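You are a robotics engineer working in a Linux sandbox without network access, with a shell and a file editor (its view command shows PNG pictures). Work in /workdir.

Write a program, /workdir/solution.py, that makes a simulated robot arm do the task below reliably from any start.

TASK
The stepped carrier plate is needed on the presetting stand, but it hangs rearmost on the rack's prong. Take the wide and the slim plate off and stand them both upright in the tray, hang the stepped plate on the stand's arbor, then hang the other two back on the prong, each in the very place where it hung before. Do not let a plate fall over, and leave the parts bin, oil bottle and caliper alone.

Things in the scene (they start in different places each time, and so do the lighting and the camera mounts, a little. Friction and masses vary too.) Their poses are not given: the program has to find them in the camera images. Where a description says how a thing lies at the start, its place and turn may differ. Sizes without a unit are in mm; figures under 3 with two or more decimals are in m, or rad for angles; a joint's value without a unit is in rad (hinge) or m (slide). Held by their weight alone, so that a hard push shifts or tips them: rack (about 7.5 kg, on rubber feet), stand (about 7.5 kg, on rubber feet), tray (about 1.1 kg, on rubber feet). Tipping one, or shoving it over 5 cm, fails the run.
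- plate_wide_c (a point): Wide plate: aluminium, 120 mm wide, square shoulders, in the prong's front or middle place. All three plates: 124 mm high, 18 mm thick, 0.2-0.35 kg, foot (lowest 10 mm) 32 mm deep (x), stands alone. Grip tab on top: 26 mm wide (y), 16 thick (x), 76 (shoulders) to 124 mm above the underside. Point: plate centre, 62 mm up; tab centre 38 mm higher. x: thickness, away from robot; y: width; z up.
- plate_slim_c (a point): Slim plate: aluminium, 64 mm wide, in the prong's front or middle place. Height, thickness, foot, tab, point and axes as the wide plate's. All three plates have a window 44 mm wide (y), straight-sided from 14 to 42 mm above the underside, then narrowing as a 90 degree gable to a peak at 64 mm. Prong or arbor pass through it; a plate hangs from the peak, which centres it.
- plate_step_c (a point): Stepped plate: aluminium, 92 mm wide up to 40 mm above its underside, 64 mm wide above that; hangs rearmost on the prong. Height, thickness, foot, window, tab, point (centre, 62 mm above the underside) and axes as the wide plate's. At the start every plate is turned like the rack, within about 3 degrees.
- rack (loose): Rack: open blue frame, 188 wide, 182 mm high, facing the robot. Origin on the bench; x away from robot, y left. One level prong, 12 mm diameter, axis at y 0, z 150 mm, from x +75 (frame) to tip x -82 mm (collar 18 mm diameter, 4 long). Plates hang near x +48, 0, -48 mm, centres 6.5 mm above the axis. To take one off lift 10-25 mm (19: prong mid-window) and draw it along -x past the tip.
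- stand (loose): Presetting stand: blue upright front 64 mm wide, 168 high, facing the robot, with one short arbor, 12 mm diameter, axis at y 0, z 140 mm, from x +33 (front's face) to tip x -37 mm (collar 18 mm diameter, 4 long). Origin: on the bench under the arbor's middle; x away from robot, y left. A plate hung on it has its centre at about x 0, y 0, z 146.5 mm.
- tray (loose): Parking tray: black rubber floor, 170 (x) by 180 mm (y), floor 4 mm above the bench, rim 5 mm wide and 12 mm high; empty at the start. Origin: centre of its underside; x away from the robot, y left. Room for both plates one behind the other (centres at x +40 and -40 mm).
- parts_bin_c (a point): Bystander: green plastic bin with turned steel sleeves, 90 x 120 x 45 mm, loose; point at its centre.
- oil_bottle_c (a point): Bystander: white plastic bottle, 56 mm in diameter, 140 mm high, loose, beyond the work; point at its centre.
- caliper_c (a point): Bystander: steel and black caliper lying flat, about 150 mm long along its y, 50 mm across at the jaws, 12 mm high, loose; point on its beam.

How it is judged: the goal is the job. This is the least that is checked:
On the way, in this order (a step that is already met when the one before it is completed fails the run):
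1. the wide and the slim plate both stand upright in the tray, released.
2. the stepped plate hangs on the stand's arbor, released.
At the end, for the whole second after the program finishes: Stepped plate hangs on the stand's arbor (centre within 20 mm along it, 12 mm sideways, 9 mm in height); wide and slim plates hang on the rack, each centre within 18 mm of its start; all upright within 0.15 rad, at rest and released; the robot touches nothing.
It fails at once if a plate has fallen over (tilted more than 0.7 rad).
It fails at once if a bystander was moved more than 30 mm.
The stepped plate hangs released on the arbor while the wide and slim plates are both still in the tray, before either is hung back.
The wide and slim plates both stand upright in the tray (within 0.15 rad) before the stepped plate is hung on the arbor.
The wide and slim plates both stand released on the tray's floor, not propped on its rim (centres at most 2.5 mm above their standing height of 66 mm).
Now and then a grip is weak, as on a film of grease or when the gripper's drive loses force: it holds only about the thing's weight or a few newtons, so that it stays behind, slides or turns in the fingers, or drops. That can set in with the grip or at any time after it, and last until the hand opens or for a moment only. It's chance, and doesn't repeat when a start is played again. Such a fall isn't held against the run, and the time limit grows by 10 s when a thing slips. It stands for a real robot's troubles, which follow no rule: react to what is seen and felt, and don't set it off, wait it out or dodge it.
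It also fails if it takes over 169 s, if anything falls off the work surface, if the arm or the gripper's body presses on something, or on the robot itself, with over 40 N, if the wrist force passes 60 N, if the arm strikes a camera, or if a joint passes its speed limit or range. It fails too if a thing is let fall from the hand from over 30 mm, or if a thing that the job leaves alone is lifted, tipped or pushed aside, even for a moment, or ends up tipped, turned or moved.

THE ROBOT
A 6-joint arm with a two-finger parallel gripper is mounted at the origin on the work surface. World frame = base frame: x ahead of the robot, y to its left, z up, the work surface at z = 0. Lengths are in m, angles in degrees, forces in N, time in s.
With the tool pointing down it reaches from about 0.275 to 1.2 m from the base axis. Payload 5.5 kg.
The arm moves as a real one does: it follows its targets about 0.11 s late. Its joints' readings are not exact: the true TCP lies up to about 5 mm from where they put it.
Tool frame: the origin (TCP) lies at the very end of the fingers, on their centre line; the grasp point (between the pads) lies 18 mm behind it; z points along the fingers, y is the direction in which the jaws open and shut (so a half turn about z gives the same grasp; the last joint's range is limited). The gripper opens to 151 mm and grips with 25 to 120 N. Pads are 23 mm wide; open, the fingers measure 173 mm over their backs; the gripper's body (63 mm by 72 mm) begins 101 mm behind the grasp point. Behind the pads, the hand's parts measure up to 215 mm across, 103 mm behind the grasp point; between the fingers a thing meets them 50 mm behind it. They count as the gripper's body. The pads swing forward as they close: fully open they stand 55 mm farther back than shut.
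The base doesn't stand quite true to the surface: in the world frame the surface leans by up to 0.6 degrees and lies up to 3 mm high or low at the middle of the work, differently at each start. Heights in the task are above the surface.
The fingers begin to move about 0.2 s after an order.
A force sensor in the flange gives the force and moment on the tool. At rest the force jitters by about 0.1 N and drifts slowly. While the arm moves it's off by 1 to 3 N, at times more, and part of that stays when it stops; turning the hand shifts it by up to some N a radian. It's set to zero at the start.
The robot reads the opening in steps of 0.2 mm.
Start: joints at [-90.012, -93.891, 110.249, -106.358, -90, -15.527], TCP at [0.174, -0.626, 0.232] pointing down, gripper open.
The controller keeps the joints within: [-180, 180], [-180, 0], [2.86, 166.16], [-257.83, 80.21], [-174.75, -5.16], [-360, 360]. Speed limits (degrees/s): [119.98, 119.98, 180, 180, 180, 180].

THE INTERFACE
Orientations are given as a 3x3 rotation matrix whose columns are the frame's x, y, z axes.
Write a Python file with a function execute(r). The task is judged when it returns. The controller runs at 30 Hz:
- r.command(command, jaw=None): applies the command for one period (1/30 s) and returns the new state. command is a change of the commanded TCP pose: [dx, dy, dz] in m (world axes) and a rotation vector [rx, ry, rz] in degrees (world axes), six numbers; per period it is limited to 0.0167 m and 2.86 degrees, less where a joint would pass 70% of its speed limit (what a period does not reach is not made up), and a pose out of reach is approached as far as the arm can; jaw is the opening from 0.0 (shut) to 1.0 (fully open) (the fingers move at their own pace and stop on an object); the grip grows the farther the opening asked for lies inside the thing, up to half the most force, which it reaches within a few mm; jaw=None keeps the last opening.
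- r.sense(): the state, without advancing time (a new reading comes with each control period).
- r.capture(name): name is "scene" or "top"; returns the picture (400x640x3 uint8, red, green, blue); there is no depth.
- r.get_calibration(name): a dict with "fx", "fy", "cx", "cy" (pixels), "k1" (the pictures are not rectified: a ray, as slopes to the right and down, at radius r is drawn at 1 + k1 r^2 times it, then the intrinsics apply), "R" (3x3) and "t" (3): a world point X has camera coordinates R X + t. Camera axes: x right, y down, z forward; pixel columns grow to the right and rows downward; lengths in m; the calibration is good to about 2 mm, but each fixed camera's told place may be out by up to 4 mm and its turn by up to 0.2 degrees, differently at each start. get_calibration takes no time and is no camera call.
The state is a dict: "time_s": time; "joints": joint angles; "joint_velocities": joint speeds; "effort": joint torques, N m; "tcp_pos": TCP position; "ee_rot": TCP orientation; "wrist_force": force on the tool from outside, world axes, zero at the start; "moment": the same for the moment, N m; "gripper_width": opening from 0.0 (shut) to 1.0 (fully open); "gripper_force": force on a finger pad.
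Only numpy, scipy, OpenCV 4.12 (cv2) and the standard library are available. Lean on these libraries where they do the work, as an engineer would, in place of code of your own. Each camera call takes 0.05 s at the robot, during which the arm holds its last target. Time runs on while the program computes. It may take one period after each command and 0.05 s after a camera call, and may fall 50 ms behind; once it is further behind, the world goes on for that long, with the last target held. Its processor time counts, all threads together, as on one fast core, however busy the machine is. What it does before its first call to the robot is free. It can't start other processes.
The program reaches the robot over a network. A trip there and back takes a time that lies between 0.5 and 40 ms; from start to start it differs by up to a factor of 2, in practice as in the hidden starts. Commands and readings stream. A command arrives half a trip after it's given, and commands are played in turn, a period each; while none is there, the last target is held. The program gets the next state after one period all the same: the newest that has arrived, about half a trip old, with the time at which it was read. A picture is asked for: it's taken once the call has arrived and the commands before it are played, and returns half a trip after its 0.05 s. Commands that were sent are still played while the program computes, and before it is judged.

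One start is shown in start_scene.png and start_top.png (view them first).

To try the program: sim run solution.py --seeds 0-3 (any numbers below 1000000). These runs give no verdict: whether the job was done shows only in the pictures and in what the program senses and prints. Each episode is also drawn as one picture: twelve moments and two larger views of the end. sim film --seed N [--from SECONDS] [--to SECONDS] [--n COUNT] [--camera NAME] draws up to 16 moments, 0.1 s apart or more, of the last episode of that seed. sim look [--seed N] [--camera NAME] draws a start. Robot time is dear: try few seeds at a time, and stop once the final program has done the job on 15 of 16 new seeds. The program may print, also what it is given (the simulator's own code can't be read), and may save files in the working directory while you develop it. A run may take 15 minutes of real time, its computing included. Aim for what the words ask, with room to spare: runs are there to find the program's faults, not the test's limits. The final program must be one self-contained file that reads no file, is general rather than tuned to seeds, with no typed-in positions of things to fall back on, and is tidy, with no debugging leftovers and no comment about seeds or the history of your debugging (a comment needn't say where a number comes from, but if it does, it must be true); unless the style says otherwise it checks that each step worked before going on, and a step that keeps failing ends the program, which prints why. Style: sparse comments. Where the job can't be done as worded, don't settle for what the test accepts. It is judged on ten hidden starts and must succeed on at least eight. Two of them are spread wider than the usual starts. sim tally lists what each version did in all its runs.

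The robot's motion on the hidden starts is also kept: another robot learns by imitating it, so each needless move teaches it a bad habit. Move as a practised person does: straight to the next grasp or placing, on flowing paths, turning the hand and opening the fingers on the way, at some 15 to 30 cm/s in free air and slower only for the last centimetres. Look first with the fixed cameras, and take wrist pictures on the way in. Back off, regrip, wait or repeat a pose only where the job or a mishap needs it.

View /workdir/start_scene.png

View /workdir/start_top.png

```bash
cd /workdir; ls -la; sim --help; sim run --help; sim look --help; sim film --help; nproc; python3 -V
```

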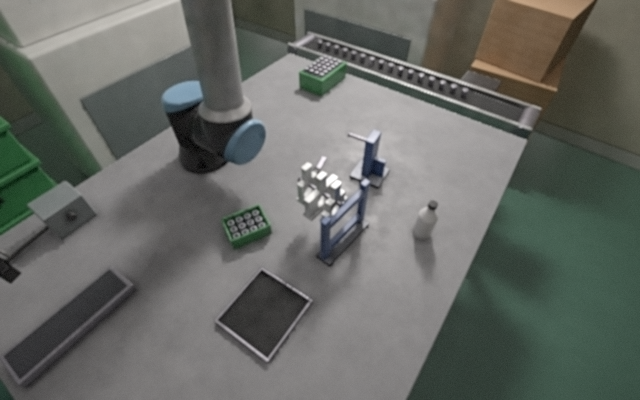

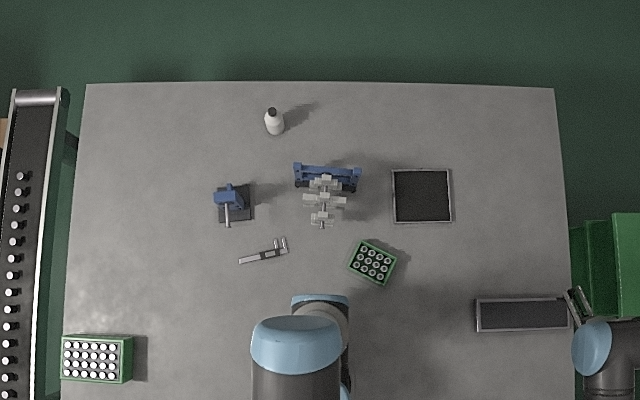

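```text
total 684
drwxr-xr-x  3 agent agent   4096 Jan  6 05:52 .
drwxr-xr-x 23 root  root    4096 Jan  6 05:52 ..
drwxr-xr-x  2 agent agent   4096 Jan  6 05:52 pics
-rw-r--r--  1 agent agent 330147 Jan  1  1970 start_scene.png
-rw-r--r--  1 agent agent 355760 Jan  1  1970 start_top.png
usage: sim [-h] {run,look,film,tally} ...

positional arguments:
  {run,look,film,tally}

options:
  -h, --help            show this help message and exit
usage: sim run [-h] [--seeds SEEDS] [--film] program

positional arguments:
  program

options:
  -h, --help     show this help message and exit
  --seeds SEEDS
  --film
usage: sim look [-h] [--seed SEED] [--camera CAMERA]

options:
  -h, --help       show this help message and exit
  --seed SEED
  --camera CAMERA
usage: sim film [-h] [--seed SEED] [--from START] [--to STOP] [--n N]
                [--camera CAMERA]

options:
  -h, --help       show this help message and exit
  --seed SEED
  --from START
  --to STOP
  --n N
  --camera CAMERA
4
Python 3.13.15
```

```bash
cd /workdir; mkdir -p data; cat > grab.py <<'E'
import numpy as np, cv2, pickle, time, os
def execute(r):
    s=r.sense()
    d={'s':s}
    for n in ('scene','top'):
        d[n]=[r.capture(n) for _ in range(3)]
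        d['cal_'+n]=r.get_calibration(n)
    k=len([f for f in os.listdir('data') if f.endswith('.pkl')])
    pickle.dump(d,open('data/g%02d.pkl'%k,'wb'))
    print(k,s,d['cal_scene'],d['cal_top'])
E
sim run grab.py --seeds 0-1; ls data pics; sim look --seed 2; sim tally
```

```text
seed 0: ran (1.83 s)
  peaks (forces smoothed over 0.04 s; joint_speed as a share of its limit): {'wrist_N': 0.07, 'joint_speed': 0.0}
  printed:
    0 {'time_s': 0.0, 'joints': array([ -90.01187927,  -93.8906889 ,  110.2489144 , -106.35808215,
            -90.00012745,  -15.52766831]), 'joint_velocities': array([ 0.09782669, -0.05428686, -0.19257982, -0.07289539, -0.16043116,
           -0.00309375]), 'effort': array([-1.62684580e-01, -3.99132530e+01, -4.72548657e+01, -4.54497446e+00,
            1.08364409e-02,  6.24252766e-03]), 'tcp_pos': array([ 0.17386926, -0.62632675,  0.23200738]), 'ee_rot': array([[ 2.67503914e-01, -9.63556774e-01, -2.22396515e-06],
           [-9.63556774e-01, -2.67503914e-01,  2.50239966e-06],
           [-3.00612352e-06,  1.47351498e-06, -1.00000000e+00]]), 'wrist_force': array([0., 0., 0.]), 'moment': array([-6.06161435e-05, -8.52888504e-04,  5.15921126e-04]), 'gripper_force': 0.0, 'gripper_width': 0.9994827586206897} {'fx': 333.9731977394816, 'fy': 333.9731977394816, 'cx': 321.26430636372817, 'cy': 198.77663133617597, 'k1': -0.036210123039339494, 'R': array([[ 0.85354391,  0.52101159,  0.00311655],
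           [ 0.39921435, -0.65014327, -0.64648405],
           [-0.33479948,  0.5530467 , -0.76292113]]), 't': array([-0.44270941, -0.12481563,  1.21922503])} {'fx': 467.5349694092516, 'fy': 467.5349694092516, 'cx': 315.3902409911649, 'cy': 199.8162368441093, 'k1': -0.14213297872411262, 'R': array([[-0.00587816, -0.99997399, -0.00417821],
           [-0.98394236,  0.0065292 , -0.17836703],
           [ 0.17838967,  0.00306265, -0.98395515]]), 't': array([0.00225633, 0.53403451, 1.34935384])}
seed 1: ran (1.84 s)
  peaks (forces smoothed over 0.04 s; joint_speed as a share of its limit): {'wrist_N': 0.08, 'joint_speed': 0.0}
  printed:
    1 {'time_s': 0.0, 'joints': array([ -90.01163059,  -93.89046981,  110.24857939, -106.35832464,
            -90.00006083,  -15.52704456]), 'joint_velocities': array([-0.02714659,  0.03892417, -0.17294887,  0.00249458,  0.19042711,
            0.15054666]), 'effort': array([ 3.78149065e-01, -4.04390841e+01, -4.71506976e+01, -4.52330556e+00,
            5.35118591e-02,  1.45104713e-02]), 'tcp_pos': array([ 0.17387244, -0.62633116,  0.2320094 ]), 'ee_rot': array([[ 2.67497607e-01, -9.63558525e-01, -1.06252597e-06],
           [-9.63558525e-01, -2.67497607e-01, -3.75322079e-06],
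           [ 3.33222473e-06,  2.02778353e-06, -1.00000000e+00]]), 'wrist_force': array([0., 0., 0.]), 'moment': array([0.00988546, 0.00658993, 0.00372495]), 'gripper_force': 0.0, 'gripper_width': 0.9994827586206897} {'fx': 333.9731977394816, 'fy': 333.9731977394816, 'cx': 321.26430636372817, 'cy': 198.77663133617597, 'k1': -0.036210123039339494, 'R': array([[ 0.86142466,  0.50788338, -0.00142303],
           [ 0.37155517, -0.63210266, -0.67999485],
           [-0.34625758,  0.5852356 , -0.73321551]]), 't': array([-0.45117171, -0.10377636,  1.20487209])} {'fx': 467.5349694092516, 'fy': 467.5349694092516, 'cx': 315.3902409911649, 'cy': 199.8162368441093, 'k1': -0.14213297872411262, 'R': array([[-1.99444554e-02, -9.99796416e-01, -3.05708699e-03],
           [-9.83966719e-01,  2.01705268e-02, -1.77207917e-01],
           [ 1.77233503e-01, -5.26243548e-04, -9.84168689e-01]]), 't': array([0.0231938 , 0.53269985, 1.37207366])}
2 run
data:
g00.pkl
g01.pkl

pics:
picture: /workdir/pics/look_1.png
version 1, grab.py: 2 runs, on seeds 0-1; peak wrist force 0 N, highest fall 0 mm, largest shift of a thing to be left alone 0 mm
The program as it stands hasn't run.
```

View /workdir/pics/look_1.png

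```bash
cd /workdir; sim look --seed 3 --camera top; sim look --seed 3 --camera foo; cat > v.py <<'E'
import pickle,cv2,numpy as np,sys
rows=[]
for k in (0,1):
    d=pickle.load(open('data/g%02d.pkl'%k,'rb'))
    cv2.imwrite('pics/full%d.png'%k,np.hstack([d['scene'][0],d['top'][0]])[:,:,::-1])
    print(np.std(d['top'][0].astype(float)-d['top'][1])/1.41,np.std(d['scene'][0].astype(float)-d['scene'][1])/1.41)
    for n in ('scene','top'):
        c=d['cal_'+n];print(-c['R'].T@c['t'])
cv2.imwrite('pics/full.png',np.vstack([cv2.imread('pics/full%d.png'%k) for k in (0,1)]))
E
python3 v.py
```

View /workdir/pics/full.png

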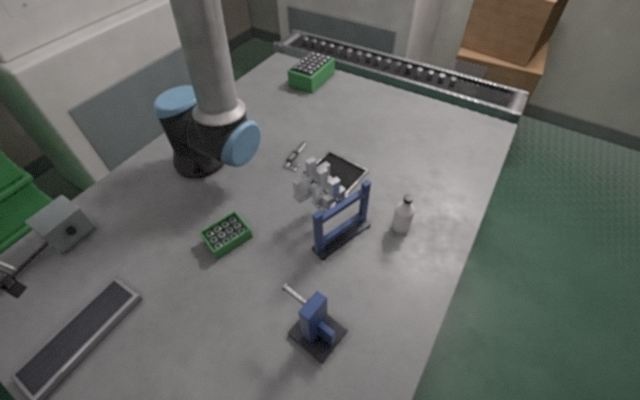

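```text
picture: /workdir/pics/look_2.png
2.5306862695127 1.6495241045833324
[ 0.83589602 -0.52477969  0.85086095]
[ 0.28476165 -0.00536315  1.42296725]
2.387454782772661 1.5856178565653896
[ 0.84440517 -0.54158874  0.81222149]
[0.28144408 0.01316628 1.44482147]
refused: cameras: scene, top
```

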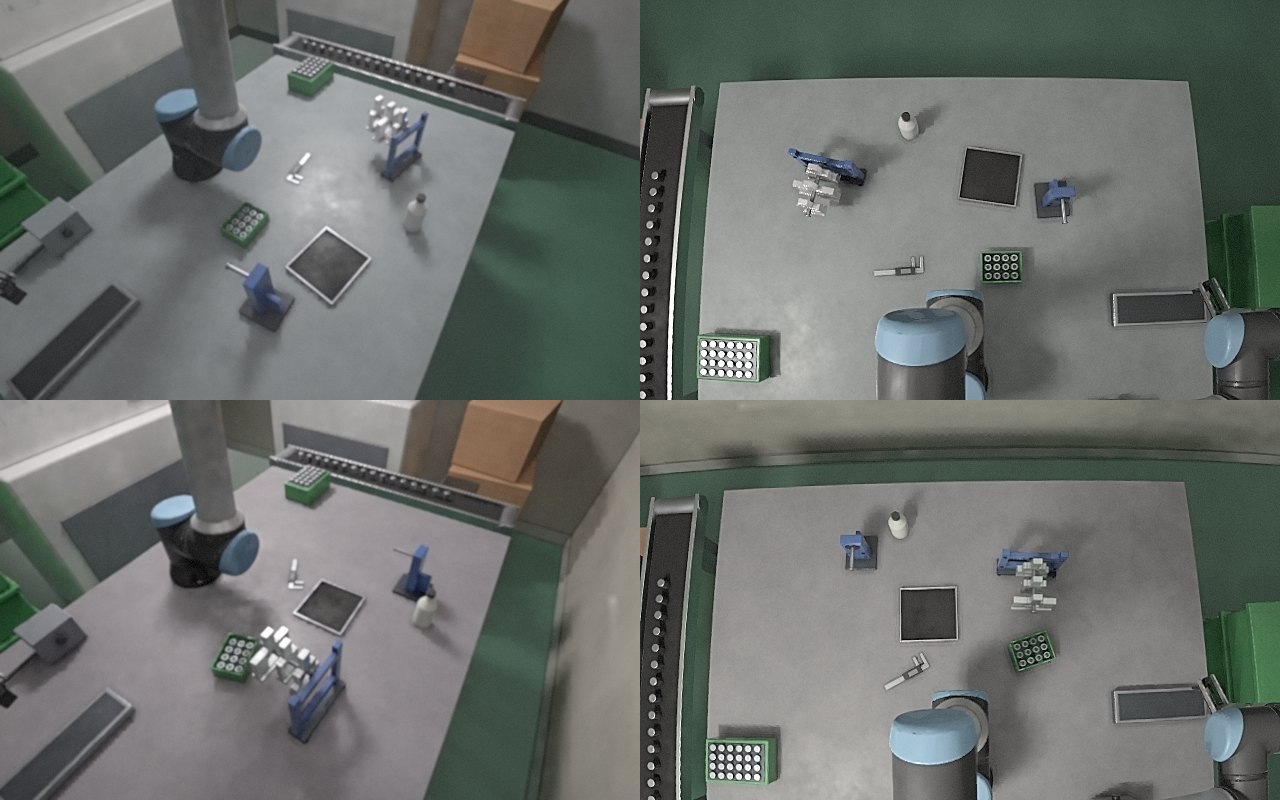

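```bash
cd /workdir; sed -i 's/print(k,s.*/print(k)/' grab.py; sim run grab.py --seeds 2-15 | grep -A1 -E "^seed|printed" | grep -vE "peaks|printed|--" | paste - - ; cat > v.py <<'E'
import pickle,cv2,numpy as np,sys
ims=[pickle.load(open('data/g%02d.pkl'%k,'rb')) for k in range(16)]
cv2.imwrite('pics/full.png',np.vstack([np.hstack([ims[4*i+j]['top'][0][60:330,90:540] for j in range(4)]) for i in range(4)])[:,:,::-1])
cv2.imwrite('pics/full2.png',np.vstack([np.hstack([ims[4*i+j]['scene'][0][60:400,130:550] for j in range(4)]) for i in range(4)])[:,:,::-1])
E
python3 v.py
```

View /workdir/pics/full.png

View /workdir/pics/full2.png

```text
seed 2: ran (1.8 s)	    2
seed 3: ran (1.84 s)	    3
seed 4: ran (1.78 s)	    4
seed 5: ran (1.8 s)	    5
seed 6: ran (1.8 s)	    8
seed 7: ran (1.82 s)	    6
seed 8: ran (1.82 s)	    7
seed 9: ran (1.84 s)	    9
seed 10: ran (1.8 s)	    10
seed 11: ran (1.83 s)	    11
seed 12: ran (1.84 s)	    12
seed 13: ran (1.84 s)	    13
seed 14: ran (1.84 s)	    14
seed 15: ran (1.77 s)	    15
```

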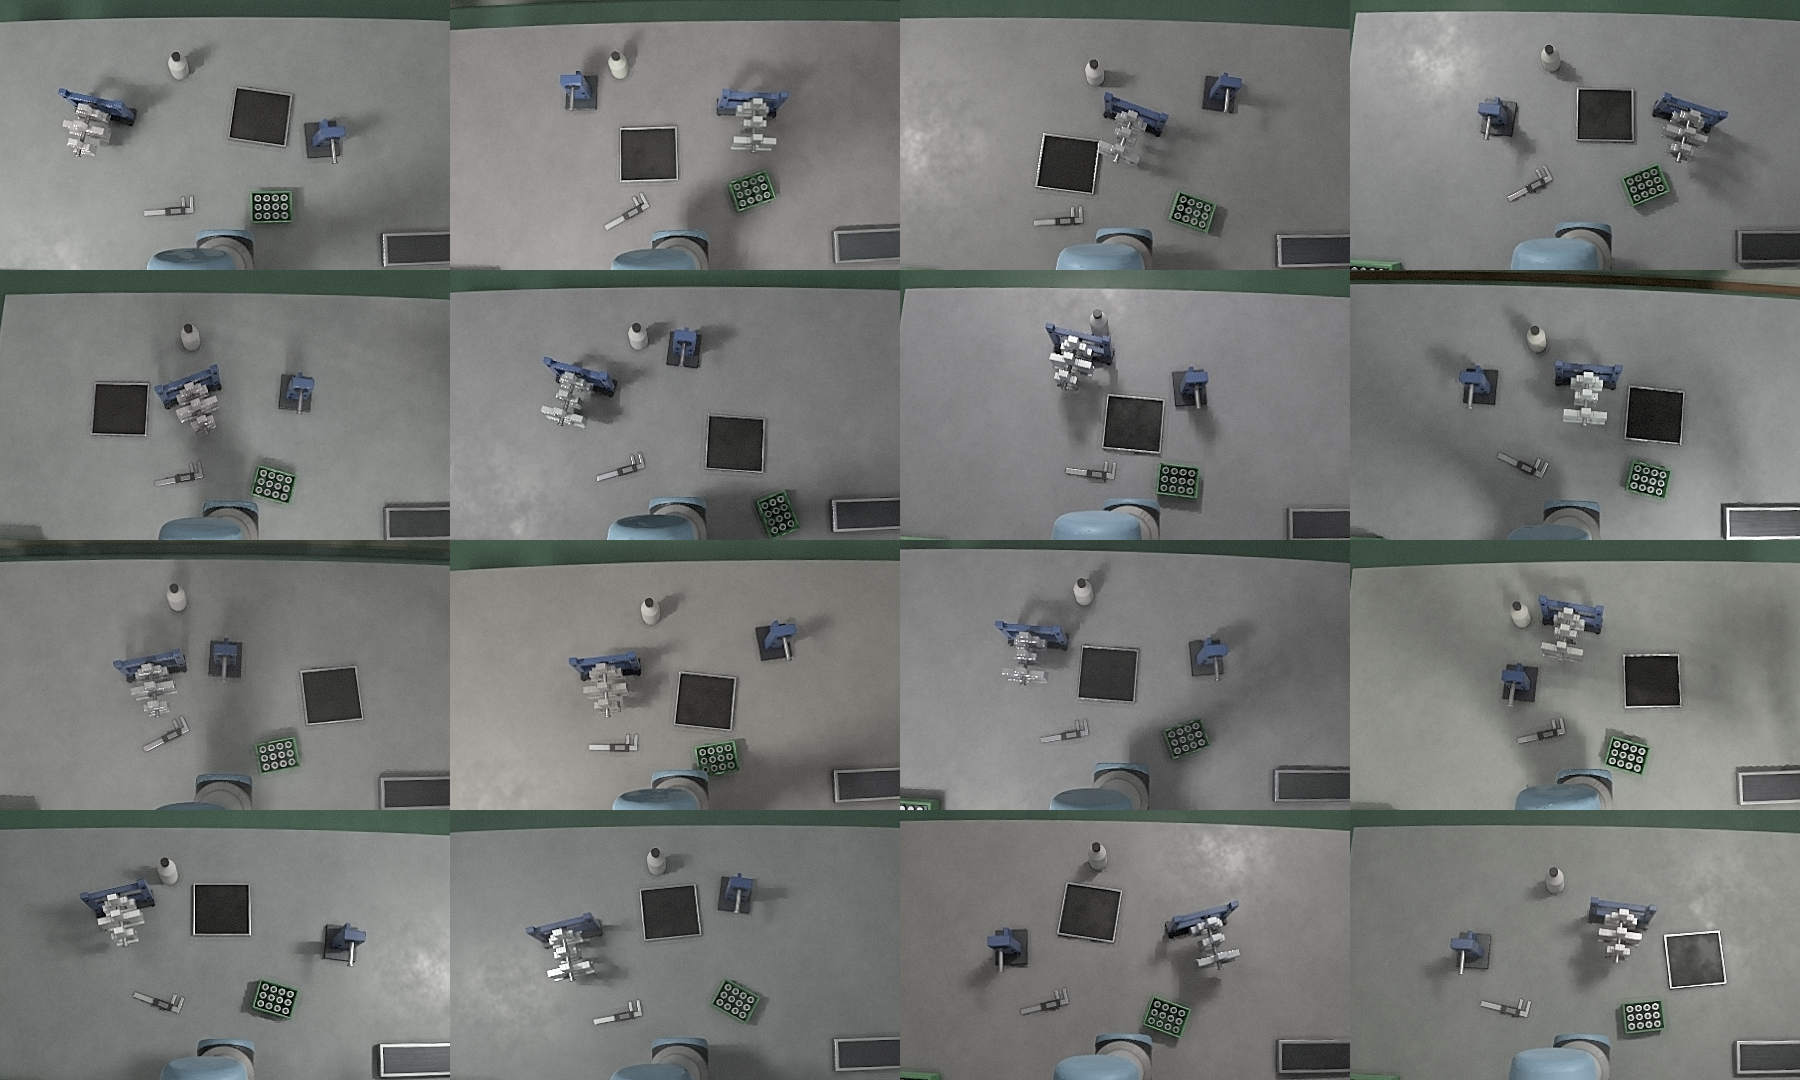

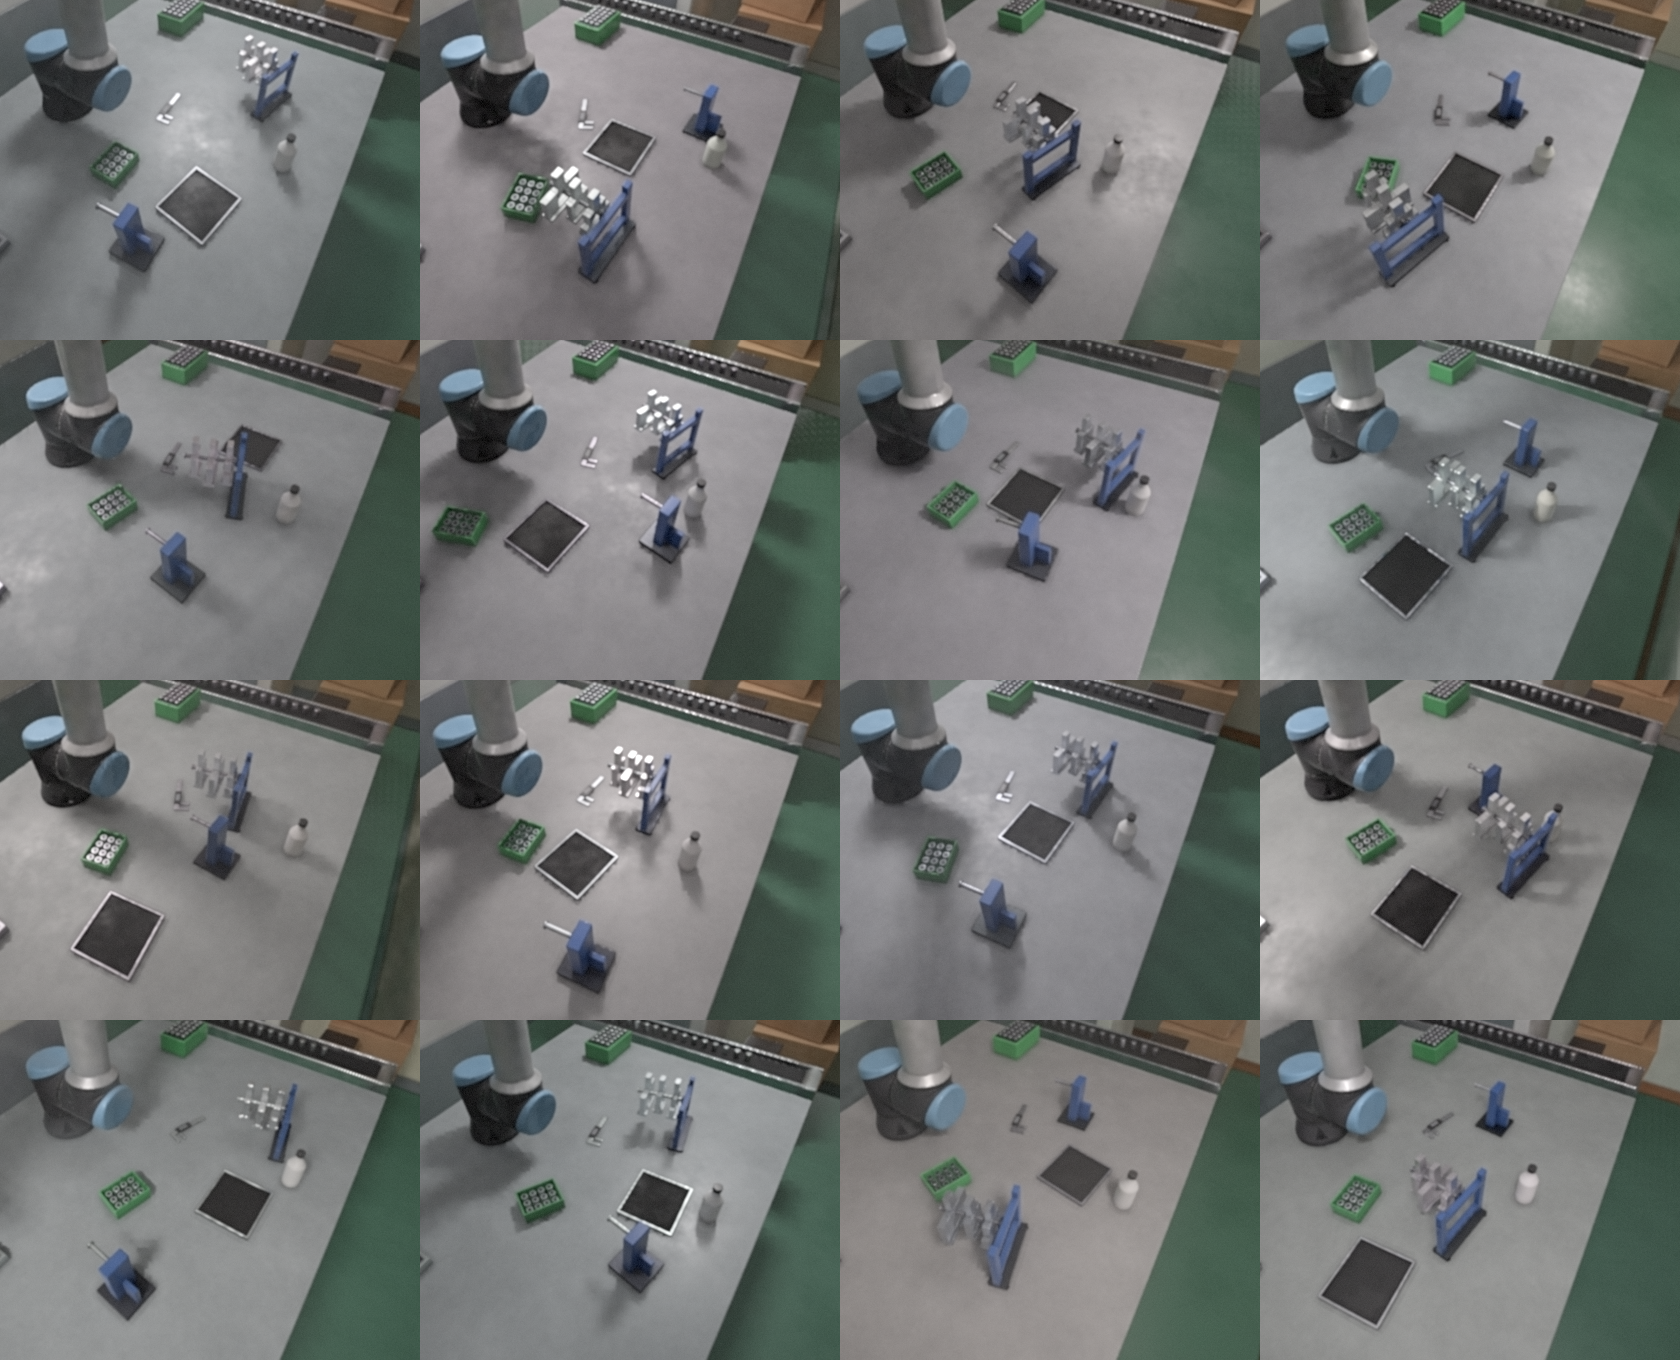

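```bash
cd /workdir; cd data; mv g08.pkl t; mv g07.pkl g08.pkl; mv g06.pkl g07.pkl; mv t g06.pkl; cd ..; cat > z.py <<'E'
import pickle,cv2,numpy as np,sys
def crop(k,n,cx,cy,w=50,s=8):
    d=pickle.load(open('data/g%02d.pkl'%k,'rb'))
    im=np.mean(d[n],0)
    c=cv2.getRectSubPix(im.astype(np.float32),(2*w,2*w),(cx-.5,cy-.5))
    return np.clip(cv2.resize(c,None,fx=s,fy=s,interpolation=cv2.INTER_CUBIC)*1.25,0,255).astype(np.uint8)
a=np.vstack([np.hstack([crop(1,'top',392,180,50,6),crop(1,'scene',305,280,60,5),crop(6,'top',243,205,50,6)]),np.hstack([crop(3,'top',425,185,50,6),crop(3,'scene',275,290,60,5),crop(9,'scene',345,170,60,5)])])
cv2.imwrite('pics/z.png',a[:,:,::-1])
a=np.vstack([np.hstack([crop(9,'top',418,160,30,10),crop(9,'scene',292,335,50,6),crop(6,'top',315,180,30,10)]),np.hstack([crop(0,'top',418,200,30,10),crop(0,'scene',262,295,50,6),crop(2,'scene',312,315,50,6)])])
cv2.imwrite('pics/z2.png',a[:,:,::-1])
E
python3 z.py
```

View /workdir/pics/z.png

View /workdir/pics/z2.png

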